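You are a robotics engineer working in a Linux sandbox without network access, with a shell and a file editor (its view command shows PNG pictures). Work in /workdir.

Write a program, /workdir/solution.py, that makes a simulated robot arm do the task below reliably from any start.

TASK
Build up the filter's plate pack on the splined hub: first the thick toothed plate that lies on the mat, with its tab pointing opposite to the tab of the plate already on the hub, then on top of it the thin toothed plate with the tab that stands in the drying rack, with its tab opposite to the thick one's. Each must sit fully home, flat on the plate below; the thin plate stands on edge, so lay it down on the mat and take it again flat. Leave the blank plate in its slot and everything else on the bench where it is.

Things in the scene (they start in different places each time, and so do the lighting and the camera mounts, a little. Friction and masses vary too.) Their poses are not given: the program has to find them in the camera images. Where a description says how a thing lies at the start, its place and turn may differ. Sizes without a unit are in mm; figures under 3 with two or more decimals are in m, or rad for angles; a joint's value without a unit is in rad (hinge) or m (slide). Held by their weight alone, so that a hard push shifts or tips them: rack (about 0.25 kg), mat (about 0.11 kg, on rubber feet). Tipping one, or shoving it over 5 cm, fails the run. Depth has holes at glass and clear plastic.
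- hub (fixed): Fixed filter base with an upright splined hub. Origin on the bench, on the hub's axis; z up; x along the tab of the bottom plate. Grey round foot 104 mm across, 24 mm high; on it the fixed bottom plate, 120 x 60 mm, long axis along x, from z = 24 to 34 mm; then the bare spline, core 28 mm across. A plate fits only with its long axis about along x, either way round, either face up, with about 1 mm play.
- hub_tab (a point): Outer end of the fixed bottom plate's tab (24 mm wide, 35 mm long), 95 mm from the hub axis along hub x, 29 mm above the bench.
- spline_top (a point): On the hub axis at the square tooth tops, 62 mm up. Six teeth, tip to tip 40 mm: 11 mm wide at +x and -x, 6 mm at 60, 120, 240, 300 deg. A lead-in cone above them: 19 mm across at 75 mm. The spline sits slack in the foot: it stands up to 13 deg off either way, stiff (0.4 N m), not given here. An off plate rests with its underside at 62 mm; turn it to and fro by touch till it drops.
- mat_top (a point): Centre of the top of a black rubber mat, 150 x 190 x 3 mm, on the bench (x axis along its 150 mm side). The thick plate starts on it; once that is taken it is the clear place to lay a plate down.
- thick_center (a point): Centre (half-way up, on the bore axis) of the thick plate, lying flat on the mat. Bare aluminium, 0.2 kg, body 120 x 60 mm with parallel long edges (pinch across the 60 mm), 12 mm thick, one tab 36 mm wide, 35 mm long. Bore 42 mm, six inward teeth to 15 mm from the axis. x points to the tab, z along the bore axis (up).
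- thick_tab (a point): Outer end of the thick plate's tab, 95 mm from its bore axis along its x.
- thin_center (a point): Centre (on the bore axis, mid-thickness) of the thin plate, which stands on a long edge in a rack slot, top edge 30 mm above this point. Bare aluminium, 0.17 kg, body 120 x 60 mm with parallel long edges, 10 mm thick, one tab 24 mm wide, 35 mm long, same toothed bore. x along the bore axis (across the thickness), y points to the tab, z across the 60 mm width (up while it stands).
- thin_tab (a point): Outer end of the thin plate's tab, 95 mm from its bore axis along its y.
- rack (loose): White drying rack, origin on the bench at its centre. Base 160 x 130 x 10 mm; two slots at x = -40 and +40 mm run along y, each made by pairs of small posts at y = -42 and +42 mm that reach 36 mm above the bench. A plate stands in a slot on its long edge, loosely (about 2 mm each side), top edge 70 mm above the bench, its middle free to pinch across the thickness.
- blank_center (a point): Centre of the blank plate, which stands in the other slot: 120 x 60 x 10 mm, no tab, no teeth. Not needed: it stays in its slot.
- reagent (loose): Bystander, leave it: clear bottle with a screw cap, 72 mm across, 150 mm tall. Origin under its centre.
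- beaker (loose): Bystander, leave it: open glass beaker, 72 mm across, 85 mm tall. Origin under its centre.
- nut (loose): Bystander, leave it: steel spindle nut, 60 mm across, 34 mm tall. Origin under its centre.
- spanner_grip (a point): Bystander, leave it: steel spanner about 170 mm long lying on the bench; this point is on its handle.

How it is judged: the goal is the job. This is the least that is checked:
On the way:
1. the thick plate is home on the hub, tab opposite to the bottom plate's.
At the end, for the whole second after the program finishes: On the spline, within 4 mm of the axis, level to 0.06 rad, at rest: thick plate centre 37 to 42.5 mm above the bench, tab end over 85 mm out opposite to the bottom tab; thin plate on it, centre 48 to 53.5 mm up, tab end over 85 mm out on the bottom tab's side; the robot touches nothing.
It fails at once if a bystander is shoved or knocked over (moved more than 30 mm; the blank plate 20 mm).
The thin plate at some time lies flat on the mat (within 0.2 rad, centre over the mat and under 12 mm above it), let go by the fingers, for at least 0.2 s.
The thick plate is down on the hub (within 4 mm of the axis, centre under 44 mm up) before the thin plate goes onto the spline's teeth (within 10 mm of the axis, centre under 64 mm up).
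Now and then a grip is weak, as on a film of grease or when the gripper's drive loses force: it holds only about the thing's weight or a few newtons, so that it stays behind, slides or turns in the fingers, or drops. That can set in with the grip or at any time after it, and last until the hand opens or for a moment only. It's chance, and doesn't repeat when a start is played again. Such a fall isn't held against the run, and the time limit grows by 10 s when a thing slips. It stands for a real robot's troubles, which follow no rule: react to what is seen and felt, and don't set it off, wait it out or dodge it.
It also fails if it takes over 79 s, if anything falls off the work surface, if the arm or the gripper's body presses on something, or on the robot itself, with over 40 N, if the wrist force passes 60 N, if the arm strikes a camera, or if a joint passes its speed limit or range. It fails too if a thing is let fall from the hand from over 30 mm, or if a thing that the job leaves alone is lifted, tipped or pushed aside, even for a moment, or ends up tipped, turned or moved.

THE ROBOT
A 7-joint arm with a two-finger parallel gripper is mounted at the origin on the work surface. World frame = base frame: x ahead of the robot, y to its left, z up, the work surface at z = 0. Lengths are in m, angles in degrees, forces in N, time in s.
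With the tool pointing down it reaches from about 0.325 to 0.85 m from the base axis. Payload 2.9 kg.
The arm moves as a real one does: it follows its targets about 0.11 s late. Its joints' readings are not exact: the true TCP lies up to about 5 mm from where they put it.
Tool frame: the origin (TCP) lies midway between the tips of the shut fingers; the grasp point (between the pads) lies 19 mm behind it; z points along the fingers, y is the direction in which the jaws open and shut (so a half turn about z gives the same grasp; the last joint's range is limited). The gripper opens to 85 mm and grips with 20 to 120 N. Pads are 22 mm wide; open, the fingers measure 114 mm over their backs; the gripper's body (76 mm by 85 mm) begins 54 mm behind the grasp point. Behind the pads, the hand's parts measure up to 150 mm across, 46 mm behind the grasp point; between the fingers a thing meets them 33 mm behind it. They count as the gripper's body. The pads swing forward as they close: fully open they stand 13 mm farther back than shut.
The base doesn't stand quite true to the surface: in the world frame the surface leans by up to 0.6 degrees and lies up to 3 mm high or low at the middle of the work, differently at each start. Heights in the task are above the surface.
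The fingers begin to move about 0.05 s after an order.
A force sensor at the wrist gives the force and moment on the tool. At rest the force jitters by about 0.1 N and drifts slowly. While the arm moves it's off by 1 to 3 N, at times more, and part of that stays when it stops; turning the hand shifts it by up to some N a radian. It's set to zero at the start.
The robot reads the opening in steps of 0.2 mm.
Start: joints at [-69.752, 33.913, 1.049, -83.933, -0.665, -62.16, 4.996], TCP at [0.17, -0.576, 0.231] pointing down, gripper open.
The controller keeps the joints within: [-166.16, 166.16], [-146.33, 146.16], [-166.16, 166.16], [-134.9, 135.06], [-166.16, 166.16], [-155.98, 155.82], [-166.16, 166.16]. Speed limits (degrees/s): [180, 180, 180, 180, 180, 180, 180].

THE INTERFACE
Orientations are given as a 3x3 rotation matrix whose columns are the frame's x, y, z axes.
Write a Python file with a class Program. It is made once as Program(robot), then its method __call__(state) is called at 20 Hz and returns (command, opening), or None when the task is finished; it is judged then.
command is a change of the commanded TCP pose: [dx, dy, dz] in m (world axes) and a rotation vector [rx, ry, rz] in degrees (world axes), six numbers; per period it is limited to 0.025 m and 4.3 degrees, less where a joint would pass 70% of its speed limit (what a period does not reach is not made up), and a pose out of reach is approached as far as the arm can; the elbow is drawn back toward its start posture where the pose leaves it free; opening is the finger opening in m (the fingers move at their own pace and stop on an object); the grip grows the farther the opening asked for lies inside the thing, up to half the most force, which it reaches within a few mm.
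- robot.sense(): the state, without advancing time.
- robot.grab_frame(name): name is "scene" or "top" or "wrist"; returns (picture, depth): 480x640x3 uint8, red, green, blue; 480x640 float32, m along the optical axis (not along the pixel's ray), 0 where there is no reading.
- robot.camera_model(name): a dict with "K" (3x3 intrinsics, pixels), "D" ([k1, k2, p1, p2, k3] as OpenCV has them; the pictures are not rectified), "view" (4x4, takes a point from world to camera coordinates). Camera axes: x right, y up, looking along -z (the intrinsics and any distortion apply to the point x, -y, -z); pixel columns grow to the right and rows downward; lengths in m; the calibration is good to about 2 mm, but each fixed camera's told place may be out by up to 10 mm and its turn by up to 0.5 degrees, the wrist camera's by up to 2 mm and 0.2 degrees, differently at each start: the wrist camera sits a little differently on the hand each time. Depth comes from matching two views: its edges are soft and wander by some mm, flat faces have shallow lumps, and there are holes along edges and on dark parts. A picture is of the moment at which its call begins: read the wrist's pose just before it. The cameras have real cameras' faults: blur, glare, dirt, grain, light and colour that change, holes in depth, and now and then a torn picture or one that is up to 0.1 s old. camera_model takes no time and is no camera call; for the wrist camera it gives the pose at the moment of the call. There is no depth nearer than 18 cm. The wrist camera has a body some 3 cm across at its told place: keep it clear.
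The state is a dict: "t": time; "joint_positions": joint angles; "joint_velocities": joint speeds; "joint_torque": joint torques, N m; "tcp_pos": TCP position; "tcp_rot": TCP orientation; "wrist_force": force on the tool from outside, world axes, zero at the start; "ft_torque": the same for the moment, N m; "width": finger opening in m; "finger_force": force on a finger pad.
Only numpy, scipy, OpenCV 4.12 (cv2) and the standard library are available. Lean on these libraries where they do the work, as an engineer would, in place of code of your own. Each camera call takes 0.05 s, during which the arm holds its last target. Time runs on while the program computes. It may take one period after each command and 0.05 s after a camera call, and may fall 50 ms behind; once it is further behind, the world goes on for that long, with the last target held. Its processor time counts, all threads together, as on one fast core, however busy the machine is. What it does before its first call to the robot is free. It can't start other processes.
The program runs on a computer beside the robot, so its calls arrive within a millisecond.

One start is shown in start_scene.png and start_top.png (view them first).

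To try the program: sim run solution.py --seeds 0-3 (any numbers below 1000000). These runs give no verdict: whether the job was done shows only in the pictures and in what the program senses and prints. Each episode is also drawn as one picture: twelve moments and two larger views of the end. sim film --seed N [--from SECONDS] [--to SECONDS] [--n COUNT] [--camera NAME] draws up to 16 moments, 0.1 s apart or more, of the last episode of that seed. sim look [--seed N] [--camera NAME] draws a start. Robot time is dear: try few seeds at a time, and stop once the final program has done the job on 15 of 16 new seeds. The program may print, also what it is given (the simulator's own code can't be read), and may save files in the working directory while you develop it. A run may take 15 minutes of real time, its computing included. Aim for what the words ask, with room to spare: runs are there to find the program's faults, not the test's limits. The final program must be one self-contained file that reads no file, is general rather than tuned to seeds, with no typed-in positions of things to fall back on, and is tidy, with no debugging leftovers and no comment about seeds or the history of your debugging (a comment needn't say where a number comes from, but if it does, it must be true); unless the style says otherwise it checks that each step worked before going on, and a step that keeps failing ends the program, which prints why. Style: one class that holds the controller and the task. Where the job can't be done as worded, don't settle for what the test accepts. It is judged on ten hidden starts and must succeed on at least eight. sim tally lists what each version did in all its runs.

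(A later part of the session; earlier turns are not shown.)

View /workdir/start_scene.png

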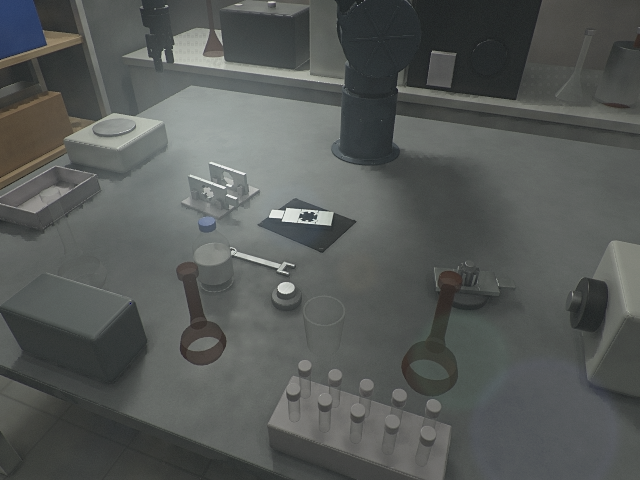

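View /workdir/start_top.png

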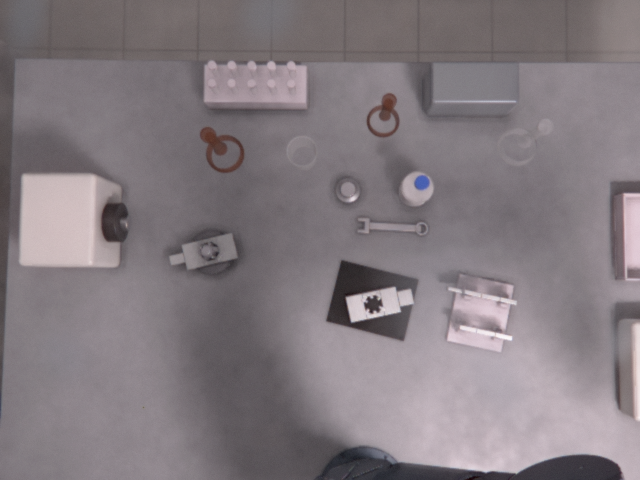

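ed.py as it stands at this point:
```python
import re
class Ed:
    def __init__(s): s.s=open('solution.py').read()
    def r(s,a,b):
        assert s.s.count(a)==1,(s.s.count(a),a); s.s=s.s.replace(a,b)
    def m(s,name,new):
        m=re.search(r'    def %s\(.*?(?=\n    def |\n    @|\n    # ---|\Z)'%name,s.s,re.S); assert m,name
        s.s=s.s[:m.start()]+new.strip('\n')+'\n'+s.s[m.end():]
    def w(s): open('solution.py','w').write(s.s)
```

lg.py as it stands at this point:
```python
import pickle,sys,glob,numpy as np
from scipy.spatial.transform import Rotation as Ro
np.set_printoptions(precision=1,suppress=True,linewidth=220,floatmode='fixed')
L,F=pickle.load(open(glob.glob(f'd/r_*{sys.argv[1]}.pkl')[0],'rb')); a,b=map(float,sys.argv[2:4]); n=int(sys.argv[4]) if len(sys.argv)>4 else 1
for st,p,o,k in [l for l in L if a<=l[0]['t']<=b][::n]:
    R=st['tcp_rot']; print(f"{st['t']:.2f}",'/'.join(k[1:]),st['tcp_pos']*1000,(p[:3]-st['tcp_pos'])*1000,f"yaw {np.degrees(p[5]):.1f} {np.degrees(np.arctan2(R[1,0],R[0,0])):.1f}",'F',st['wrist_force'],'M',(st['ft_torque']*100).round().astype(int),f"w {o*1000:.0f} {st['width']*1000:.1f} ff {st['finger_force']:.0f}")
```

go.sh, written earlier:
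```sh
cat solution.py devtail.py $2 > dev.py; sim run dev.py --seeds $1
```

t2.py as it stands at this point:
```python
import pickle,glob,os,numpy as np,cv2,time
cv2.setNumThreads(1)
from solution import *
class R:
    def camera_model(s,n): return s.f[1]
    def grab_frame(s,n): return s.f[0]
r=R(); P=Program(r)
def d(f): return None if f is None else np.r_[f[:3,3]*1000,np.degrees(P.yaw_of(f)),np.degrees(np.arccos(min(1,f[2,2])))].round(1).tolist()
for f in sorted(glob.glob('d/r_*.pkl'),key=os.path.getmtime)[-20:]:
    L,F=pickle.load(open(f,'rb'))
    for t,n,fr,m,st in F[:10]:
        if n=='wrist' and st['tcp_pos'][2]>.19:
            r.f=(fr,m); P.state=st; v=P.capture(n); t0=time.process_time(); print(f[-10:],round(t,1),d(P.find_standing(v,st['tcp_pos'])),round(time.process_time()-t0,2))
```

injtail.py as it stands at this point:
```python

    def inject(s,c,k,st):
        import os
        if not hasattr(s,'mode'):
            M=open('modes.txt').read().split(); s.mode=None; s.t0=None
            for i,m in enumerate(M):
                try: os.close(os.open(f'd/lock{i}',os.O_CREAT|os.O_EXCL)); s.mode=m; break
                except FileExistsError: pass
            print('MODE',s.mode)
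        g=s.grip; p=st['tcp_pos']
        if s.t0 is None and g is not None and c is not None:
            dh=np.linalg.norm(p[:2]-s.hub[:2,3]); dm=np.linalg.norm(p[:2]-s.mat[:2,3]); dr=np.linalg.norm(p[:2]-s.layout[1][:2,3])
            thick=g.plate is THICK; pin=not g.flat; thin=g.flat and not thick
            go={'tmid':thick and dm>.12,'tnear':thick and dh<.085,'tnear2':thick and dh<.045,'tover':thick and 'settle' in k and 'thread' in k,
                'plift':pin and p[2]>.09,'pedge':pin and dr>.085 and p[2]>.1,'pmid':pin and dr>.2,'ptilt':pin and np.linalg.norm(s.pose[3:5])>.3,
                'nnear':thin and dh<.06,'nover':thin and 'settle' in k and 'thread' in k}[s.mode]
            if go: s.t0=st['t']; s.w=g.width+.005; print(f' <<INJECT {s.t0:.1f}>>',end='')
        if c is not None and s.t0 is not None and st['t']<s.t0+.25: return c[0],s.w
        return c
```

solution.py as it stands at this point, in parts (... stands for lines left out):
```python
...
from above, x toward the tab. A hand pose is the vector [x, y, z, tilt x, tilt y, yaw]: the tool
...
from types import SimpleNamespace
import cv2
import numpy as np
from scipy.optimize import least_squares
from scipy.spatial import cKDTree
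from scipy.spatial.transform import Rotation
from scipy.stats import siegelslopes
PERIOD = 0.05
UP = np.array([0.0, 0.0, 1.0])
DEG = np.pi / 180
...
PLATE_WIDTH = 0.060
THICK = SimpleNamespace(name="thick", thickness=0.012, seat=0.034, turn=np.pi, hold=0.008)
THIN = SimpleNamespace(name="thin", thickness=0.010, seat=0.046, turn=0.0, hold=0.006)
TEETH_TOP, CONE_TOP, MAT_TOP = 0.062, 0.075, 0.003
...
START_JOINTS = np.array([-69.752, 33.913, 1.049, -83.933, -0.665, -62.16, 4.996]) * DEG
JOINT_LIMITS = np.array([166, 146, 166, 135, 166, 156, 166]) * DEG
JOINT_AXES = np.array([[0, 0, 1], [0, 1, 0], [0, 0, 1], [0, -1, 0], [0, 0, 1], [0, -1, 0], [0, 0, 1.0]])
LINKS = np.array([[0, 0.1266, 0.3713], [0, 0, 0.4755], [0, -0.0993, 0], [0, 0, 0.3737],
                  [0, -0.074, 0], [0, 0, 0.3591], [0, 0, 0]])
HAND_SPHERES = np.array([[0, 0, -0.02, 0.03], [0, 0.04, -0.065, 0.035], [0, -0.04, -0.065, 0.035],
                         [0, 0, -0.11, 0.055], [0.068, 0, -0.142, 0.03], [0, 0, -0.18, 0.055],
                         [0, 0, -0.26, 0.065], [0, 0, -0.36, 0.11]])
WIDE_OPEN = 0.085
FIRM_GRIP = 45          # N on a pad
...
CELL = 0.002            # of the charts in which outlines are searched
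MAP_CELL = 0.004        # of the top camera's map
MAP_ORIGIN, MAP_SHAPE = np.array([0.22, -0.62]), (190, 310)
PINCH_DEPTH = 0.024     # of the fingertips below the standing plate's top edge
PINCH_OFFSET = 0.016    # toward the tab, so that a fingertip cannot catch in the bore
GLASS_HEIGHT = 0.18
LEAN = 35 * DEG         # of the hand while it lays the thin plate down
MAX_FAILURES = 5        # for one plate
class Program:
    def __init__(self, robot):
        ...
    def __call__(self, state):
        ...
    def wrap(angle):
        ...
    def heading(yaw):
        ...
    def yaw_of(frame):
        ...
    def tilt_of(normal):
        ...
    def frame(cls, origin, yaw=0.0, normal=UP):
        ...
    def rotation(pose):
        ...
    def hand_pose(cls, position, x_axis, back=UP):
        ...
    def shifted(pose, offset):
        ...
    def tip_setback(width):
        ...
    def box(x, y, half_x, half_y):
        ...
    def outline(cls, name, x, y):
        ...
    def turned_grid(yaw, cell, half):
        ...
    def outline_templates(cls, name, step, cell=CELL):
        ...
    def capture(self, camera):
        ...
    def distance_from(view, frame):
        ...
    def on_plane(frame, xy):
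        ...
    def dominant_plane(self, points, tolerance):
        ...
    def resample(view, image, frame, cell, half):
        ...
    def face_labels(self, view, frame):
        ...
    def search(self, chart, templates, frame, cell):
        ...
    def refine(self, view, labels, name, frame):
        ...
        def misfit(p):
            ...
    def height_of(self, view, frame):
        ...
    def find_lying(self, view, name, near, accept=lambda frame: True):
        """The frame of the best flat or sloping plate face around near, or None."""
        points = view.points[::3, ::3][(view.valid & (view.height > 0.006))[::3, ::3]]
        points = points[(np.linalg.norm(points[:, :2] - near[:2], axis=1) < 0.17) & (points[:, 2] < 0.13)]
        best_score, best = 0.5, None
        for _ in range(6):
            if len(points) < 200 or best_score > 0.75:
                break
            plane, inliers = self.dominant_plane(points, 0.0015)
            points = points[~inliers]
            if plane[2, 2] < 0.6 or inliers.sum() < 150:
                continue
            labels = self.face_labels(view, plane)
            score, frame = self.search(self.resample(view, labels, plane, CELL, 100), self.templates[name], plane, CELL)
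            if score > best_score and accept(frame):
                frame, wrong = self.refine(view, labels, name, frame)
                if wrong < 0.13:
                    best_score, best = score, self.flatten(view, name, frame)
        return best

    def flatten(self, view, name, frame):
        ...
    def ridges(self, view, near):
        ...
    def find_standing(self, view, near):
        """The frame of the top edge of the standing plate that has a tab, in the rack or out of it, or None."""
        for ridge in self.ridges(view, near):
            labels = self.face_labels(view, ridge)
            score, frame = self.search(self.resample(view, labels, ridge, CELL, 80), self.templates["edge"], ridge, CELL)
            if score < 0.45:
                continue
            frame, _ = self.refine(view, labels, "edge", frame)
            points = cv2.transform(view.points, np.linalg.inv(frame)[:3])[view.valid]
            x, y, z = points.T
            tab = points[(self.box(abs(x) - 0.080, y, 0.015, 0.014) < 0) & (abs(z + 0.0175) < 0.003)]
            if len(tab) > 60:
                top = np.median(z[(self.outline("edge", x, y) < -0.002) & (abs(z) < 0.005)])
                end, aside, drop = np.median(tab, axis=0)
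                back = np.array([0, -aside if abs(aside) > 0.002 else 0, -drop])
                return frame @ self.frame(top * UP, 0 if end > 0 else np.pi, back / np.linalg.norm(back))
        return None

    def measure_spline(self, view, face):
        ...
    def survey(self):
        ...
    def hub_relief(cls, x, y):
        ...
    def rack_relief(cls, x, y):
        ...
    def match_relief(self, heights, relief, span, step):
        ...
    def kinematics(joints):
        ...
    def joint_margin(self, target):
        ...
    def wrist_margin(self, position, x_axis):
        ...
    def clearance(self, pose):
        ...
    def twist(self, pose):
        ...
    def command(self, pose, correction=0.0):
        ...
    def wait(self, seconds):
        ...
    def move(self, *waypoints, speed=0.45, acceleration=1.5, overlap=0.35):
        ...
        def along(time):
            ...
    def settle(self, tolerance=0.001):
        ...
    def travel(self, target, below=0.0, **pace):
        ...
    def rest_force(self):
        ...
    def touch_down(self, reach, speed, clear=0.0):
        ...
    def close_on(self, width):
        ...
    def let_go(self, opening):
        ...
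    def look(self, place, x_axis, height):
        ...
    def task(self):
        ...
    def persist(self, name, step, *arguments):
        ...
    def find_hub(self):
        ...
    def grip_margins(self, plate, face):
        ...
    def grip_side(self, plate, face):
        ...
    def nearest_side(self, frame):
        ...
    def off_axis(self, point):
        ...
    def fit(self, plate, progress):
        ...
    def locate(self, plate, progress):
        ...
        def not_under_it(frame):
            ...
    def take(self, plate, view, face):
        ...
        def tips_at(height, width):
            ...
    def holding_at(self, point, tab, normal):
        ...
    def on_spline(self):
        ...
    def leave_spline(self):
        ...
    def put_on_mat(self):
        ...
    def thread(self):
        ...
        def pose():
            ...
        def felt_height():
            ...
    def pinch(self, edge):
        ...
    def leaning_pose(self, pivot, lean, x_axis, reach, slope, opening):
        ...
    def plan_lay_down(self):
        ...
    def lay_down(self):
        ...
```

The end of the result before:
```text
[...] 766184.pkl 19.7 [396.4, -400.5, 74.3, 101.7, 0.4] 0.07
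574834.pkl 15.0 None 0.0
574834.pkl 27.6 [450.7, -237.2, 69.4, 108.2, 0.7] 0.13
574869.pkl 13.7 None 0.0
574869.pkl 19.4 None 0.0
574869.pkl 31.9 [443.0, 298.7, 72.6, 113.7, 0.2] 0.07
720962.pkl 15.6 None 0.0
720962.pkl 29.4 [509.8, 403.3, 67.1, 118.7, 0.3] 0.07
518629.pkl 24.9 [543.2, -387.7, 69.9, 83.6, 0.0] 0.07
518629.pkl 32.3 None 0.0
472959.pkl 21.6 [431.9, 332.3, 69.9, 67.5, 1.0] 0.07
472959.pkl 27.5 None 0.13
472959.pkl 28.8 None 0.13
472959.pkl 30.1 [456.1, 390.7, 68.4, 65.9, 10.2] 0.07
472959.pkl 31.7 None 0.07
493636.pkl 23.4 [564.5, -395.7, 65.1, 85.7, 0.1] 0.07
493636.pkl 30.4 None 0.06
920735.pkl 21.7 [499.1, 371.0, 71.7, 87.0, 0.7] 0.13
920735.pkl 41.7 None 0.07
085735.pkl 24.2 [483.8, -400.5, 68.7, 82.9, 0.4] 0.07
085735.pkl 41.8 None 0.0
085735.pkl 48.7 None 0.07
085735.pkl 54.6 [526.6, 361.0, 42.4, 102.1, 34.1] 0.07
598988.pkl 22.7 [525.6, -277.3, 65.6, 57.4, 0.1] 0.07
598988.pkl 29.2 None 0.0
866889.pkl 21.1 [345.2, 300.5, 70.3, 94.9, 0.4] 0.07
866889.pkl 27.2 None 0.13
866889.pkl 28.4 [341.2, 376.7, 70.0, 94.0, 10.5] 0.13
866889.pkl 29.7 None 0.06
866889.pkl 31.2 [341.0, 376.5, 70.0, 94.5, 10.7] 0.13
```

```bash
cd /workdir; sed 's/            frame, _ = self.refine(view, labels, "edge", frame)/            frame, wrong = self.refine(view, labels, "edge", frame); print("   ",round(score,2),round(wrong,2),end="")/' solution.py > s2.py; sed 's/from solution/from s2/' t2.py > t3.py; OMP_NUM_THREADS=1 python3 t3.py | grep -v "None 0.0$"
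sed 's/                if wrong < 0.13:/                print("   ",round(score,2),round(wrong,3),end="")\n&/' solution.py > s2.py; cat > t4.py <<'E'
exec(open('t3.py').read().split('for f in sorted')[0])
for f in sorted(glob.glob('d/r_*.pkl'),key=os.path.getmtime)[-20:]:
    L,F=pickle.load(open(f,'rb'))
    for i,(t,n,fr,m,st) in enumerate(F):
        if n=='wrist' and st['tcp_pos'][2]<.19:
            r.f=(fr,m); P.state=st; v=P.capture(n); P.find_lying(v,'thick' if i in(3,4) else 'thin',st['tcp_pos']); print(' |',end='')
    print()
E
OMP_NUM_THREADS=1 python3 t4.py
```

```text
    0.75 0.01397141.pkl 21.9 [554.3, -366.1, 61.6, 76.8, 0.1] 0.07
    0.76 0.01463553.pkl 23.0 [523.4, -267.0, 67.2, 110.3, 0.1] 0.06
    0.76 0.01367410.pkl 22.6 [552.4, 305.0, 72.4, 108.5, 0.0] 0.06
    0.82 0.02    0.76 0.0582000.pkl 23.3 [482.2, -348.2, 70.6, 75.1, 0.6] 0.12
    0.76 0.01    0.77 0.01747378.pkl 27.1 [458.4, 277.7, 68.7, 110.3, 0.2] 0.13
    0.8 0.02    0.74 0.0090693.pkl 23.2 [465.8, 380.6, 70.9, 130.9, 0.3] 0.12
    0.8 0.01108634.pkl 21.8 [422.3, 400.4, 61.9, 88.6, 0.6] 0.06
    0.74 0.01061293.pkl 22.4 [366.0, -298.2, 72.0, 80.9, 0.7] 0.06
004562.pkl 15.1 None 0.06
    0.73 0.01004562.pkl 30.1 [591.6, -308.3, 68.4, 50.3, 0.5] 0.06
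    0.58 0.22766184.pkl 17.0 None 0.07
    0.66 0.01766184.pkl 19.7 [396.4, -400.5, 74.3, 101.7, 0.4] 0.06
    0.74 0.01    0.8 0.02574834.pkl 27.6 [450.7, -237.2, 69.4, 108.2, 0.7] 0.13
    0.79 0.01574869.pkl 31.9 [443.0, 298.7, 72.6, 113.7, 0.2] 0.06
    0.76 0.0720962.pkl 29.4 [509.8, 403.3, 67.1, 118.7, 0.3] 0.06
    0.76 0.01518629.pkl 24.9 [543.2, -387.7, 69.9, 83.6, 0.0] 0.06
    0.73 0.01472959.pkl 21.6 [431.9, 332.3, 69.9, 67.5, 1.0] 0.06
    0.66 0.0    0.85 0.02472959.pkl 27.5 None 0.13
    0.68 0.0    0.85 0.02472959.pkl 28.8 None 0.13
    0.76 0.0472959.pkl 30.1 [456.1, 390.7, 68.4, 65.9, 10.2] 0.07
    0.73 0.01472959.pkl 31.7 None 0.06
    0.75 0.01493636.pkl 23.4 [564.5, -395.7, 65.1, 85.7, 0.1] 0.06
493636.pkl 30.4 None 0.06
    0.8 0.03    0.71 0.01920735.pkl 21.7 [499.1, 371.0, 71.7, 87.0, 0.7] 0.13
    0.57 0.16920735.pkl 41.7 None 0.07
    0.74 0.02085735.pkl 24.2 [483.8, -400.5, 68.7, 82.9, 0.4] 0.06
    0.58 0.2085735.pkl 48.7 None 0.07
    0.58 0.21085735.pkl 54.6 [526.6, 361.0, 42.4, 102.1, 34.1] 0.07
    0.75 0.0598988.pkl 22.7 [525.6, -277.3, 65.6, 57.4, 0.1] 0.06
    0.78 0.0866889.pkl 21.1 [345.2, 300.5, 70.3, 94.9, 0.4] 0.06
    0.79 0.01    0.69 0.01866889.pkl 27.2 None 0.12
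    0.81 0.01    0.73 0.01866889.pkl 28.4 [341.2, 376.7, 70.0, 94.0, 10.5] 0.12
    0.81 0.01866889.pkl 29.7 None 0.06
    0.64 0.0    0.74 0.0866889.pkl 31.2 [341.0, 376.5, 70.0, 94.5, 10.7] 0.12
    0.84 0.011 |    0.84 0.009 |    0.86 0.005 |    0.78 0.013 |    0.91 0.004 |    0.78 0.011 |
    0.85 0.008 |    0.84 0.013 |    0.87 0.015 |    0.78 0.014 |    0.92 0.007 |    0.79 0.01 |
    0.89 0.008 |    0.85 0.014 |    0.89 0.005 |    0.83 0.009 |    0.88 0.003 |    0.78 0.012 |
    0.87 0.01 |    0.8 0.007 |    0.87 0.005 |    0.8 0.011 |    0.9 0.008 |    0.74 0.018 |
    0.84 0.006 |    0.83 0.011 |    0.92 0.003 |    0.78 0.08 |    0.88 0.005 |    0.75 0.008 |
    0.88 0.012 |    0.86 0.011 |    0.89 0.007 |    0.83 0.006 |    0.89 0.003 |    0.78 0.009 |
    0.87 0.003 |    0.83 0.007 |    0.92 0.004 |    0.86 0.005 |    0.92 0.002 |    0.8 0.006 |
    0.87 0.009 |    0.85 0.006 |    0.82 0.007 |    0.79 0.017 |    0.92 0.004 |    0.8 0.007 |
    0.89 0.005 |    0.85 0.016 |    0.88 0.015 |    0.76 0.104 |    0.93 0.008 |    0.81 0.007 |
    0.85 0.008 |    0.85 0.007 |    0.86 0.01 |    0.88 0.005 |    0.79 0.008 |
    0.87 0.009 |    0.85 0.014 |    0.83 0.005 |    0.78 0.088 |    0.9 0.005 |    0.78 0.013 |
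    0.88 0.012 |    0.86 0.014 |    0.84 0.007 |    0.76 0.089 |    0.88 0.009 |    0.76 0.008 |
    0.86 0.008 |    0.82 0.004 |    0.89 0.002 |    0.78 0.078 |    0.91 0.001 |    0.8 0.005 |
    0.89 0.006 |    0.85 0.007 |    0.91 0.015 |    0.8 0.016 |    0.8 0.011 |
    0.87 0.008 |    0.86 0.002 |    0.82 0.001 |    0.83 0.003 |
    0.89 0.007 |    0.85 0.005 |    0.8 0.005 |    0.8 0.013 |    0.87 0.006 |    0.82 0.008 |
    0.84 0.009 |    0.78 0.013 |    0.86 0.012 |    0.8 0.016 |    0.84 0.013 |
    0.87 0.011 |    0.84 0.019 |    0.93 0.008 |    0.82 0.014 |    0.9 0.011 |    0.78 0.02 |
    0.87 0.015 |    0.77 0.01 |    0.75 0.002 |    0.76 0.01 |    0.88 0.004 |    0.75 0.007 |
    0.87 0.006 |    0.84 0.016 |    0.87 0.001 |    0.82 0.008 |
```

```bash
cd /workdir; python3 - <<'E'
from ed import Ed
e=Ed()
e.r('''            if score < 0.45:
                continue
            frame, _ = self.refine(view, labels, "edge", frame)
''','''            frame, wrong = self.refine(view, labels, "edge", frame)
            if score < 0.45 or wrong > 0.08:
                continue
''')
e.w()
s=open('injtail.py').read()
s=s.replace("'nnear':","'spl':False,'spl2':thick and 'settle' in k and 'thread' in k,'plow':pin and p[2]>.07,'nnear':")
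s=s.replace("st['t']<s.t0+.25","st['t']<s.t0+(.08 if s.mode=='ptilt' else .25)")
s+='''
    def thread(s):
        if s.mode.startswith('spl'): s.spline_turn-=np.sign(s.spline_turn)*13*DEG
        yield from Base.thread(s)
'''
open('injtail.py','w').write(s)
E
rm -f d/lock*; echo plift ptilt spl spl2 plow ptilt plift spl > modes.txt; sh go.sh 26-33 injtail.py | grep -v "drawn\|cam \[0. 0. 0.\]"; sim tally | tail -2
```

```text
seed 26: ran (43.27 s, 0.97 s of it while the program computed)
  peaks (forces smoothed over 0.04 s; joint_speed as a share of its limit): {'wrist_N': 18.22, 'joint_speed': 0.51}
  printed:
      [0.0] ['look']MODE ptilt
    
       lying [500.2, -2.5, 12.9, -88.8, 0.3] 15.4 cam [-2.6 -1.9  0. ]  [6.2] ['take']  [10.8] ['thread']  [17.4] ['locate']
       lying [454.6, -360.4, 44.6, -73.7, 0.2] 46.0 cam [-2.6 -1.9  0.4] spline 3.6
       standing [540.0, 305.3, 66.1, 96.2, 0.6]  [21.6] ['pinch'] lean [1. 0. 0.] clear 0.048 margin 49  [25.8] ['lay_down'] <<INJECT 28.1>> <<WEAK 28.23 0 z90>>28.4 s, fitting the thin plate: the plate slipped out of the fingers
      [28.4] [] <<ok 28.38 0 z82>>  [28.4] ['locate']
       standing None
       lying [442.7, 6.3, 11.0, 86.8, 0.2] 13.5 cam [-2.6 -1.9  0.4]  [30.4] ['take']  [33.7] ['thread']  [40.5] ['locate']
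       lying [454.7, -360.4, 54.6, 105.6, 0.3] 56.0 cam [-2.6 -1.9  0.4] spline 4.1Both plates are home.
      [41.8] []
    ID 821649081
seed 27: ran (52.01 s, 1.11 s of it while the program computed)
  peaks (forces smoothed over 0.04 s; joint_speed as a share of its limit): {'wrist_N': 31.64, 'joint_speed': 0.44}
  printed:
      [0.0] ['look']MODE plift
    
       lying [629.2, 40.5, 16.1, 112.2, 0.4] 15.3 cam [-1.5 -0.5  0. ]  [8.5] ['take']  [12.4] ['thread']  [19.6] ['locate']
       lying [467.7, 340.2, 48.3, -104.1, 0.4] 45.8 cam [-1.5 -0.5  1. ] spline 3.1
       standing [489.2, -385.9, 67.7, 77.4, 0.1]  [24.0] ['pinch'] lean [-0.5   0.87  0.  ] clear 0.096 margin 18  [28.1] ['lay_down'] <<INJECT 28.4>> <<WEAK 28.52 0 z110>>28.8 s, fitting the thin plate: the plate slipped out of the fingers
      [28.8] [] <<ok 28.82 0 z135>>  [28.9] ['locate']
       standing None
       lying [379.4, -356.6, 7.2, 85.2, 0.6] 9.5 cam [-1.5 -0.5  1. ]  [30.1] ['take']  [33.8] ['put_on_mat']  [38.6] ['locate']
       lying [628.4, 55.8, 14.8, 85.8, 0.4] 13.3 cam [-1.5 -0.5  1. ]  [39.9] ['take']  [42.9] ['thread']  [49.2] ['locate']
       lying [467.3, 340.0, 58.4, 75.6, 0.4] 55.8 cam [-1.5 -0.5  1. ] spline 4.0Both plates are home.
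      [50.5] []
    ID 821618835
seed 28: ran (59.69 s, 1.04 s of it while the program computed)
  peaks (forces smoothed over 0.04 s; joint_speed as a share of its limit): {'wrist_N': 45.29, 'joint_speed': 0.54}
  printed:
      [0.0] ['look']MODE spl
    
       lying [614.9, -3.1, 16.5, -124.9, 0.2] 15.3 cam [ 0.1 -2.6  0. ]  [6.4] ['take']  [11.0] ['thread']  [22.0] ['locate']
       lying [454.0, -344.4, 47.1, -127.0, 0.0] 45.9 cam [ 0.1 -2.6  1.1] spline 5.6
       standing [380.3, 269.3, 71.5, 131.2, 0.6]  [26.1] ['pinch'] lean [0.87 0.5  0.  ] clear 0.035 margin 26  [30.2] ['lay_down']  [37.9] ['locate']
       lying [625.5, -35.6, 15.5, 120.8, 0.3] 13.3 cam [ 0.1 -2.6  1.1]  [39.1] ['take']42.2 s, fitting the thin plate: the grip is weak
      [42.2] []  [42.2] ['locate']
       standing None
       lying [625.5, -36.3, 15.8, 120.9, 0.2] 13.3 cam [ 0.1 -2.6  1.1]  [44.6] ['take']  [47.6] ['thread']  [56.9] ['locate']
       lying [453.5, -344.4, 57.1, 53.3, 0.0] 55.8 cam [ 0.1 -2.6  1.1] spline 5.5Both plates are home.
      [58.2] []
    ID 821624584
seed 29: ran (56.03 s, 1.03 s of it while the program computed)
  peaks (forces smoothed over 0.04 s; joint_speed as a share of its limit): {'wrist_N': 41.44, 'joint_speed': 0.49}
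  printed:
      [0.0] ['look']MODE spl2
    
       lying [442.0, 79.3, 16.2, -24.5, 0.7] 15.3 cam [-2.4 -1.4  0. ]  [7.2] ['take']  [11.6] ['thread'] <<WEAK 11.93 13 z18>> <<ok 11.97 68 z28>> <<INJECT 14.5>> <<WEAK 14.57 0 z86>>14.9 s, fitting the thick plate: the plate slipped out of the fingers
      [14.9] [] <<ok 14.88 1 z78>>  [14.9] ['locate']
       lying [600.3, -386.1, 50.6, -102.3, 0.7] 45.8 cam [-2.4 -1.4 -0.2]  [16.9] ['take']  [19.8] ['thread']  [21.0] ['locate']
       lying [598.9, -385.7, 50.4, -108.8, 0.7] 45.9 cam [-2.4 -1.4 -0.2] spline 4.3
       standing [482.9, 383.1, 66.9, 115.6, 1.0]  [25.6] ['pinch'] lean [1. 0. 0.] clear 0.047 margin 46  [30.0] ['lay_down']  [37.4] ['locate']
       lying [426.1, 53.6, 14.4, 90.5, 0.8] 13.4 cam [-2.4 -1.4 -0.2]  [38.6] ['take']  [41.5] ['thread']  [53.2] ['locate']
       lying [599.1, -385.7, 60.4, 71.4, 0.7] 55.8 cam [-2.4 -1.4 -0.2] spline 4.4Both plates are home.
      [54.5] []
    ID 821847591
seed 30: ran (50.96 s, 0.86 s of it while the program computed)
  peaks (forces smoothed over 0.04 s; joint_speed as a share of its limit): {'wrist_N': 18.33, 'joint_speed': 0.53}
  printed:
      [0.0] ['look']MODE plow
    
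       lying [485.0, 4.5, 12.7, -79.3, 0.7] 15.3 cam [-1.9 -1.9  0. ]  [6.7] ['take']  [11.2] ['thread']  [16.7] ['locate']
       lying [571.1, -187.4, 45.2, -83.3, 0.6] 45.8 cam [-1.9 -1.9  1. ] spline -4.0
       standing [510.4, 323.2, 66.2, 67.9, 0.3]  [21.1] ['pinch'] <<INJECT 25.0>> lean [1. 0. 0.] clear 0.05 margin 45  [25.1] ['lay_down'] <<WEAK 25.13 0 z74>>25.4 s, fitting the thin plate: the plate slipped out of the fingers
      [25.4] [] <<ok 25.43 0 z90>>  [25.5] ['locate']
       standing [509.2, 322.5, 66.4, 68.4, 0.3]  [26.7] ['pinch'] lean [1. 0. 0.] clear 0.05 margin 47  [31.3] ['lay_down']  [38.8] ['locate']
       lying [487.6, -12.3, 11.5, 89.6, 0.4] 13.4 cam [-1.9 -1.9  1. ]  [40.0] ['take']  [42.8] ['thread']  [48.2] ['locate']
       lying [571.9, -188.2, 55.1, 96.9, 0.4] 55.8 cam [-1.9 -1.9  1. ] spline -4.5Both plates are home.
      [49.5] []
    ID 866091699
seed 31: ran (41.62 s, 0.97 s of it while the program computed)
  peaks (forces smoothed over 0.04 s; joint_speed as a share of its limit): {'wrist_N': 22.45, 'joint_speed': 0.5}
  printed:
      [0.0] ['look']MODE ptilt
    
       lying [498.2, -10.2, 13.6, -102.7, 0.3] 15.4 cam [-0.7  0.3  0. ]  [7.7] ['take']  [12.3] ['thread']  [18.0] ['locate']
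       lying [577.7, 242.0, 46.5, -92.7, 0.2] 46.1 cam [-0.7  0.3  1.3] spline 4.1
       standing [653.2, -294.2, 69.0, 75.2, 0.1]  [21.6] ['pinch'] lean [ 0.97 -0.26  0.  ] clear 0.049 margin 58  [25.8] ['lay_down'] <<INJECT 28.2>> <<WEAK 28.29 0 z92>>28.4 s, fitting the thin plate: the plate slipped out of the fingers
      [28.4] [] <<ok 28.44 0 z84>>  [28.5] ['locate']
       standing None
       lying [462.4, 14.9, 12.2, 73.1, 0.3] 13.4 cam [-0.7  0.3  1.3]  [30.5] ['take']  [33.7] ['thread'] <<WEAK 34.07 21 z38>> <<ok 34.17 66 z60>>  [38.9] ['locate']
       lying [577.7, 241.5, 56.5, 87.3, 0.3] 56.1 cam [-0.7  0.3  1.3] spline 4.1Both plates are home.
      [40.2] []
    ID 871213585
seed 32: ran (53.3 s, 0.85 s of it while the program computed)
  peaks (forces smoothed over 0.04 s; joint_speed as a share of its limit): {'wrist_N': 18.93, 'joint_speed': 0.5}
  printed:
      [0.0] ['look']MODE plift
    
       lying [456.6, 66.1, 16.2, -97.5, 0.3] 15.4 cam [-1.7 -1.7  0. ]  [8.1] ['take']  [12.8] ['thread']  [19.1] ['locate']
       lying [608.8, 244.6, 46.5, -105.3, 0.3] 45.9 cam [-1.7 -1.7 -0.1] spline -3.7
       standing [424.0, -251.2, 70.3, 94.0, 0.2]  [22.8] ['pinch'] lean [1. 0. 0.] clear 0.046 margin 28  [27.1] ['lay_down'] <<INJECT 27.4>> <<WEAK 27.53 0 z111>>27.8 s, fitting the thin plate: the plate slipped out of the fingers
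      [27.8] [] <<ok 27.83 0 z133>>  [27.9] ['locate']
       standing [422.7, -250.4, 70.6, 94.1, 0.1]  [29.0] ['pinch'] lean [1. 0. 0.] clear 0.046 margin 28  [33.7] ['lay_down']  [41.0] ['locate']
       lying [437.8, 46.6, 14.0, 90.2, 0.2] 13.3 cam [-1.7 -1.7 -0.1]  [42.2] ['take']  [44.9] ['thread']  [50.5] ['locate']
       lying [608.9, 244.2, 56.5, 74.9, 0.3] 55.9 cam [-1.7 -1.7 -0.1] spline -4.1Both plates are home.
      [51.9] []
    ID 879750908
seed 33: ran (56.93 s, 0.82 s of it while the program computed)
  peaks (forces smoothed over 0.04 s; joint_speed as a share of its limit): {'wrist_N': 43.78, 'joint_speed': 0.6}
  printed:
      [0.0] ['look']MODE spl
    
       lying [467.8, 55.9, 14.4, -49.6, 0.6] 15.3 cam [ 0.6 -1.6  0. ]  [8.1] ['take']  [12.6] ['thread']  [23.2] ['locate']
       lying [532.2, 305.5, 44.4, -109.7, 0.7] 45.8 cam [ 0.6 -1.6  0.6] spline 4.5
       standing [535.8, -313.4, 69.9, 87.2, 0.5]  [27.3] ['pinch'] lean [ 0.97 -0.26  0.  ] clear 0.061 margin 47  [31.9] ['lay_down']  [39.5] ['locate']
       lying [470.7, 51.7, 13.4, 74.7, 0.6] 13.3 cam [ 0.6 -1.6  0.6]  [40.7] ['take']  [43.5] ['thread']  [54.2] ['locate']
       lying [532.3, 305.4, 54.4, 70.3, 0.6] 55.7 cam [ 0.6 -1.6  0.6] spline 5.1Both plates are home.
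      [55.5] []
    ID 885024632
8 run
version 9, dev.py: 8 runs, on seeds 26-33; peak wrist force 45 N, highest fall 46 mm, largest shift of a thing to be left alone 3 mm
The program as it stands hasn't run.
```

```bash
cd /workdir; python3 lg.py 624584 14.5 22 2 | cut -c1-150; cat > pk.py <<'E'
import pickle,glob,os,sys,numpy as np
for f in sorted(glob.glob('d/r_*.pkl'),key=os.path.getmtime)[-int(sys.argv[1]):]:
    L,_=pickle.load(open(f,'rb')); d={}
    for l in L:
        k='/'.join(l[3][1:3]); d[k]=max(d.get(k,(0,)),(round(np.linalg.norm(l[0]['wrist_force'])),round(l[0]['t'],1)))
    print(f[-10:-4],{k:v for k,v in d.items() if v[0]>14},'q margin',(np.array([166,146,166,135,166,156,166])-np.abs([l[0]['joint_positions'] for l in L]).max(0)).round()[[3,6]])
E
python3 pk.py 8
```

```text
14.54 thread/thread [ 448.2 -350.7   65.1] [-0.1  0.1 -1.9] yaw -133.2 -133.2 F [-0.2 -0.3 -1.6] M [0 0 0] w 48 58.3 ff 65
14.64 thread/thread [ 448.2 -350.7   63.9] [-0.1  0.0 -1.7] yaw -133.2 -133.2 F [-0.4 -0.1 -1.5] M [ 1 -2  1] w 48 58.3 ff 65
14.74 thread/thread [ 448.2 -350.7   62.8] [ 0.0  0.1 -1.7] yaw -133.2 -133.2 F [-0.3  0.0 -1.4] M [ 1  0 -1] w 48 58.3 ff 65
14.84 thread/thread [ 448.1 -350.7   61.9] [ 0.0  0.1 -1.7] yaw -133.2 -133.2 F [-0.3  0.0 -1.5] M [ 1 -1  0] w 48 58.3 ff 65
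14.94 thread/thread [ 448.1 -350.8   60.9] [ 0.1  0.1 -1.7] yaw -133.2 -133.2 F [-0.2 -0.1 -1.5] M [ 1  0 -1] w 48 58.3 ff 65
15.04 thread/thread [ 448.0 -350.8   59.9] [ 0.1  0.1 -1.7] yaw -133.2 -133.2 F [ 0.0  0.1 -0.0] M [ 6 -4  1] w 48 58.3 ff 65
15.14 thread/thread [ 448.2 -351.2   59.6] [-0.1  0.6 -1.1] yaw -133.2 -133.2 F [-1.7  3.2 15.0] M [66 24  3] w 48 58.3 ff 66
15.24 thread/thread [ 448.2 -351.2   59.6] [-0.1  0.8 -0.3] yaw -132.2 -133.2 F [-1.8  3.9 16.9] M [80 27  5] w 48 58.3 ff 67
15.34 thread/thread [ 448.2 -351.2   59.6] [-0.1  0.7  0.5] yaw -130.3 -133.1 F [-3.7  1.8 18.8] M [32 63 -4] w 48 58.3 ff 67
15.44 thread/thread [ 448.4 -351.6   59.3] [-0.2  1.2  2.1] yaw -128.8 -131.6 F [-1.2  1.7 29.4] M [27 -8 -8] w 48 58.3 ff 68
15.54 thread/thread [ 448.6 -352.0   58.8] [-0.3  1.6  4.1] yaw -128.0 -130.0 F [-1.0  2.1 35.5] M [ 40 -48 -11] w 48 58.3 ff 69
15.64 thread/thread [ 448.8 -352.1   58.7] [-0.5  1.7  5.6] yaw -128.1 -128.9 F [ 0.7 -0.6 26.3] M [  5 -67 -11] w 48 58.3 ff 68
15.74 thread/thread [ 448.9 -351.9   59.0] [-0.6  1.5  6.0] yaw -129.0 -128.5 F [ 1.4 -2.6 13.8] M [-40 -67  -7] w 48 58.3 ff 66
15.84 thread/thread [ 448.9 -351.9   59.2] [-0.7  1.4  6.2] yaw -130.5 -128.5 F [ 1.2 -2.1 11.6] M [-36 -54  -2] w 48 58.3 ff 66
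15.94 thread/thread [ 448.8 -351.7   59.3] [-0.8  1.4  6.7] yaw -132.6 -129.4 F [ 0.9 -0.2 13.5] M [  3 -48   6] w 48 58.3 ff 66
16.04 thread/thread [ 447.8 -351.6   59.5] [0.2 1.6 6.9] yaw -134.8 -131.3 F [ 4.7  1.4 11.3] M [  37 -126    2] w 48 58.3 ff 66
16.14 thread/thread [ 447.4 -350.7   59.8] [1.0 0.8 5.8] yaw -136.0 -133.4 F [ 7.5 -0.6 -0.1] M [  -9 -165   -6] w 48 58.3 ff 65
16.24 thread/thread [ 447.2 -349.9   60.5] [1.5 0.1 3.8] yaw -136.0 -135.1 F [ 3.7  1.4 -2.2] M [ 27 -73  -1] w 48 58.3 ff 65
16.34 thread/thread [ 447.2 -350.5   61.4] [1.7 0.7 1.8] yaw -136.0 -135.8 F [ 3.8  0.3 -2.5] M [ 12 -76  -1] w 48 58.3 ff 65
16.44 thread/thread [ 447.3 -350.7   62.6] [ 1.7  0.9 -0.4] yaw -136.0 -135.9 F [ 0.7  0.4 -1.4] M [  3 -13   0] w 48 58.3 ff 65
16.54 thread/thread [ 447.8 -350.9   62.8] [ 1.2  1.1 -1.6] yaw -136.0 -136.0 F [-0.1 -0.3 -1.4] M [-1 -1 -1] w 48 58.3 ff 65
16.64 thread/thread [ 448.1 -350.0   61.4] [ 0.9  0.1 -1.3] yaw -136.0 -136.0 F [ 0.1 -0.2 -1.4] M [ 2 -1  0] w 48 58.3 ff 65
16.74 thread/thread [ 447.9 -349.4   60.3] [ 1.1 -0.4 -1.2] yaw -136.0 -135.9 F [ 0.1 -0.4 -1.4] M [2 1 2] w 48 58.3 ff 65
16.84 thread/thread [ 447.8 -349.4   59.9] [ 1.2 -0.5 -0.8] yaw -136.0 -136.0 F [-0.2  0.8  4.4] M [18 -5  2] w 48 58.3 ff 65
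16.94 thread/thread [ 447.8 -349.4   59.8] [ 1.0 -0.2 -0.5] yaw -137.1 -136.0 F [-1.0  1.9  9.2] M [40  8  2] w 48 58.3 ff 66
17.04 thread/thread [ 447.9 -349.5   59.8] [ 0.8  0.1 -0.3] yaw -139.1 -136.4 F [-0.2  0.4  7.6] M [13 -3  4] w 48 58.3 ff 66
17.14 thread/thread [ 448.1 -349.1   59.9] [ 0.6 -0.3 -0.9] yaw -139.1 -138.0 F [-0.4  0.2  2.9] M [1 1 2] w 48 58.3 ff 65
17.24 thread/thread [ 448.2 -349.2   59.8] [ 0.4 -0.2 -0.6] yaw -139.1 -138.8 F [-0.8  2.1 11.5] M [37  7  4] w 48 58.3 ff 66
17.34 thread/thread [ 448.2 -349.3   59.8] [ 0.2  0.2 -0.1] yaw -140.6 -139.0 F [-0.8  1.9 12.7] M [39  6  5] w 48 58.3 ff 66
17.44 thread/thread [ 448.2 -349.3   59.8] [0.2 0.3 0.1] yaw -141.6 -139.9 F [ 0.1 -1.1  6.6] M [-20 -18   4] w 48 58.3 ff 66
17.54 thread/thread [ 448.1 -348.8   59.9] [ 0.2 -0.1 -0.7] yaw -141.8 -141.0 F [-0.2 -0.5 -1.5] M [ 0 -2  1] w 48 58.3 ff 65
17.64 thread/thread [ 448.2 -348.7   59.9] [ 0.2 -0.3 -0.9] yaw -141.8 -141.6 F [-0.4  1.1  7.5] M [27 -1  3] w 48 58.3 ff 66
17.74 thread/thread [ 448.2 -348.8   59.8] [ 0.1 -0.1 -0.3] yaw -141.8 -141.7 F [-0.8  2.3 14.4] M [51  6  3] w 48 58.3 ff 66
17.84 thread/thread [ 448.2 -348.8   59.8] [0.1 0.0 0.2] yaw -141.7 -141.8 F [-0.6  2.0 14.0] M [46  6  4] w 48 58.3 ff 66
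17.94 thread/thread [ 448.2 -348.8   59.8] [0.2 0.0 0.8] yaw -140.9 -141.9 F [-0.7  1.9 14.0] M [43  7  5] w 48 58.3 ff 66
18.04 thread/thread [ 448.2 -348.8   59.8] [ 0.3 -0.1  1.3] yaw -139.5 -141.8 F [-0.7  1.9 14.0] M [42  6  0] w 48 58.3 ff 66
18.14 thread/thread [ 448.3 -349.0   59.8] [ 0.3 -0.0  1.9] yaw -137.6 -140.9 F [-1.4  0.8 14.2] M [19 22 -5] w 48 58.3 ff 66
18.24 thread/thread [ 449.3 -349.3   59.7] [-0.7  0.0  3.0] yaw -135.2 -139.1 F [-4.6  1.7 24.4] M [42 89 -4] w 48 58.3 ff 67
18.34 thread/thread [ 450.0 -349.7   59.7] [-1.5  0.4  4.3] yaw -132.6 -137.0 F [-7.1  2.6 22.7] M [ 69 153  -7] w 48 58.3 ff 67
18.44 thread/thread [ 450.1 -349.7   59.8] [-1.6  0.2  4.5] yaw -129.9 -134.5 F [-3.4 -1.5  6.4] M [-25  70   0] w 48 58.3 ff 66
18.54 thread/thread [ 450.0 -349.2   59.9] [-1.6 -0.5  3.4] yaw -129.9 -131.9 F [-1.7 -2.8 -1.3] M [-64  33  -1] w 48 58.3 ff 65
18.64 thread/thread [ 449.8 -349.2   60.0] [-1.4 -0.8  2.3] yaw -129.9 -130.5 F [ 0.5 -4.7 -2.2] M [-99 -12  -1] w 48 58.3 ff 65
18.74 thread/thread [ 448.7 -349.1   60.4] [-0.2 -1.2  0.9] yaw -129.9 -130.1 F [ 0.9 -4.7 -2.0] M [-96 -25  -2] w 48 58.3 ff 65
18.84 thread/thread [ 448.5 -349.1   60.6] [ 0.1 -1.4 -0.3] yaw -129.9 -130.0 F [ 2.9 -4.2 -2.7] M [-86 -65  -4] w 48 58.3 ff 65
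18.94 thread/thread [ 448.5 -349.2   60.5] [ 0.3 -1.4 -1.2] yaw -129.9 -130.0 F [ 1.7 -1.8 -1.0] M [-35 -38  -2] w 48 58.3 ff 65
19.04 thread/thread [ 448.5 -349.5   60.2] [ 0.2 -1.2 -1.9] yaw -129.9 -130.0 F [-0.4  0.1 -1.8] M [2 0 1] w 48 58.3 ff 65
19.14 thread/thread [ 449.4 -350.5   60.3] [-0.6 -0.2 -3.0] yaw -129.9 -129.9 F [-0.1 -0.1 -1.5] M [ 0 -2  0] w 48 58.3 ff 65
19.24 thread/thread [ 449.9 -350.9   60.2] [-1.2  0.2 -3.9] yaw -129.9 -129.9 F [ 0.2 -0.3 -1.3] M [-1 -5 -1] w 48 58.3 ff 65
19.34 thread/thread [ 449.8 -350.8   59.8] [-1.0  0.1 -4.9] yaw -129.9 -129.9 F [-0.5  0.3 -0.0] M [ 8  5 -1] w 48 58.3 ff 65
19.44 thread/thread [ 450.3 -351.3   59.6] [-1.5  0.6 -5.4] yaw -129.9 -129.8 F [-1.1  1.3  8.6] M [44 21  1] w 48 58.3 ff 66
19.54 thread/thread [ 450.2 -351.5   58.6] [-1.6  1.1 -3.2] yaw -129.9 -129.7 F [-2.8  3.9 30.1] M [142  40  10] w 48 58.3 ff 68
19.64 thread/thread [ 450.2 -351.5   58.5] [-1.5  1.1 -1.6] yaw -127.3 -129.7 F [-2.4  3.3 29.2] M [132  27   5] w 48 58.3 ff 68
19.74 thread/thread [ 450.3 -351.7   58.4] [-1.4  1.3 -0.0] yaw -124.9 -128.6 F [-1.1  5.9 29.1] M [175 -10  -8] w 48 58.3 ff 68
19.84 thread/thread [ 450.3 -352.1   57.5] [-1.2  1.9  2.4] yaw -122.9 -126.4 F [ 0.2  3.1 34.4] M [124 -62 -11] w 48 58.3 ff 69
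19.94 thread/thread [ 449.0 -350.5   54.8] [0.2 0.1 4.1] yaw -124.1 -124.2 F [ 3.8 -4.5 -3.0] M [-101  -81    5] w 48 58.1 ff 66
20.04 thread/thread [ 449.0 -350.5   55.6] [ 0.5 -0.0  2.3] yaw -124.1 -123.6 F [ 2.4 -3.0 -0.4] M [-61 -53   2] w 48 58.1 ff 66
20.14 thread/thread [ 449.1 -350.4   55.2] [ 0.7 -0.3  1.8] yaw -124.1 -123.7 F [ 4.3 -3.3 -2.8] M [-66 -92   4] w 48 58.1 ff 66
20.24 thread/thread [ 449.1 -350.4   55.2] [ 0.9 -0.6  0.5] yaw -124.1 -123.7 F [ 3.7 -3.2 -1.1] M [-68 -79   5] w 48 58.1 ff 66
20.34 thread/thread [ 449.1 -350.4   55.3] [ 1.2 -0.8 -1.0] yaw -124.1 -123.7 F [ 3.8 -3.3 -1.8] M [-69 -80   4] w 48 58.1 ff 66
20.44 thread/thread [ 448.9 -350.5   55.4] [ 1.7 -0.8 -3.1] yaw -124.1 -123.8 F [ 5.6 -2.5 -2.3] M [ -48 -122    6] w 48 58.1 ff 66
20.54 thread/thread [ 448.8 -350.6   55.4] [ 2.2 -0.9 -5.6] yaw -124.1 -123.9 F [ 6.1 -2.0 -1.9] M [ -40 -125    6] w 48 58.1 ff 66
20.64 thread/thread [ 448.9 -351.0   54.2] [ 2.4 -0.5 -6.9] yaw -125.1 -124.0 F [ 5.1 -0.7  0.1] M [  -5 -111    6] w 48 58.1 ff 66
20.74 thread/thread [ 449.0 -351.2   51.2] [ 2.4 -0.1 -6.4] yaw -127.5 -124.4 F [5.7 1.1 0.4] M [  29 -127    9] w 48 58.1 ff 66
20.84 thread/thread [ 449.4 -350.9   48.5] [ 2.3 -0.3 -6.2] yaw -128.1 -126.0 F [5.6 1.3 2.6] M [  27 -123   26] w 48 58.1 ff 66
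20.94 thread/thread [ 449.3 -350.8   46.0] [ 2.7 -0.3 -6.2] yaw -128.1 -127.2 F [4.6 1.4 4.7] M [ 33 -97  38] w 48 58.1 ff 66
21.04 thread/thread [ 449.4 -350.8   43.2] [ 2.8 -0.2 -5.7] yaw -128.1 -127.7 F [2.2 1.8 5.1] M [ 42 -51  39] w 48 58.1 ff 66
21.14 thread/thread [ 449.4 -350.8   40.0] [ 2.9 -0.1 -3.9] yaw -128.1 -127.9 F [-0.0  1.6  4.6] M [41 -9 41] w 48 58.1 ff 66
21.24 thread/thread [ 449.4 -350.7   37.1] [ 2.8 -0.1 -2.2] yaw -128.1 -128.0 F [-1.8  1.1  4.2] M [24 29 42] w 48 58.1 ff 66
21.34 thread/thread [ 449.5 -350.7   35.3] [ 2.6 -0.1 -1.1] yaw -128.1 -128.0 F [-3.6  0.4  4.0] M [13 68 42] w 48 58.1 ff 66
21.44 thread/thread [ 449.5 -350.7   34.3] [ 2.2 -0.1 -0.8] yaw -128.1 -128.1 F [-5.5 -0.1  4.5] M [  8 109  43] w 48 58.1 ff 66
21.54 thread/thread/let_go [ 449.5 -350.7   33.7] [ 2.2 -0.1  0.7] yaw -128.1 -128.1 F [-6.2  0.0  4.7] M [ 12 122  44] w 53 58.1 ff 66
21.64 thread/thread/let_go [ 449.5 -350.7   33.6] [ 2.2 -0.1  0.8] yaw -128.1 -128.1 F [-5.9 -0.4  2.5] M [ -1 115  44] w 63 58.1 ff 66
21.74 thread/thread/let_go [ 450.4 -350.6   33.5] [ 1.3 -0.2  1.0] yaw -128.1 -128.3 F [-0.4  0.4  0.3] M [3 1 1] w 73 62.6 ff 0
21.84 thread/thread/let_go/wait [ 451.5 -350.5   33.9] [ 0.2 -0.4  0.5] yaw -128.1 -128.3 F [-0.3 -0.2  0.8] M [-1 -2  0] w 76 72.5 ff 0
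21.94 thread/thread/let_go/wait [ 451.7 -350.5   33.9] [-0.0 -0.3  0.5] yaw -128.1 -128.3 F [-0.2  0.1 -0.0] M [-1  1 -1] w 76 75.9 ff 0
649081 {'take/move': (17, 9.1), 'take/close_on': (21, 10.5), 'thread/thread': (18, 10.9)} q margin [19. 43.]
618835 {'take/move': (19, 10.8), 'take/close_on': (27, 12.4), 'thread/thread': (32, 12.5)} q margin [ 8. 38.]
847591 {'take/close_on': (29, 41.1), 'thread/thread': (43, 46.4)} q margin [13. 47.]
624584 {'take/close_on': (17, 47.3), 'thread/thread': (46, 54.4), 'locate/let_go': (20, 42.4)} q margin [17. 38.]
213585 {'take/move': (16, 10.4), 'take/close_on': (20, 33.4), 'thread/thread': (23, 38.6)} q margin [14. 42.]
091699 {'take/close_on': (24, 10.9), 'thread/thread': (19, 47.9)} q margin [23. 54.]
750908 {'take/close_on': (25, 12.6), 'thread/thread': (18, 12.9)} q margin [16. 30.]
024632 {'take/close_on': (23, 43.2), 'thread/thread': (46, 48.1)} q margin [10. 44.]
```

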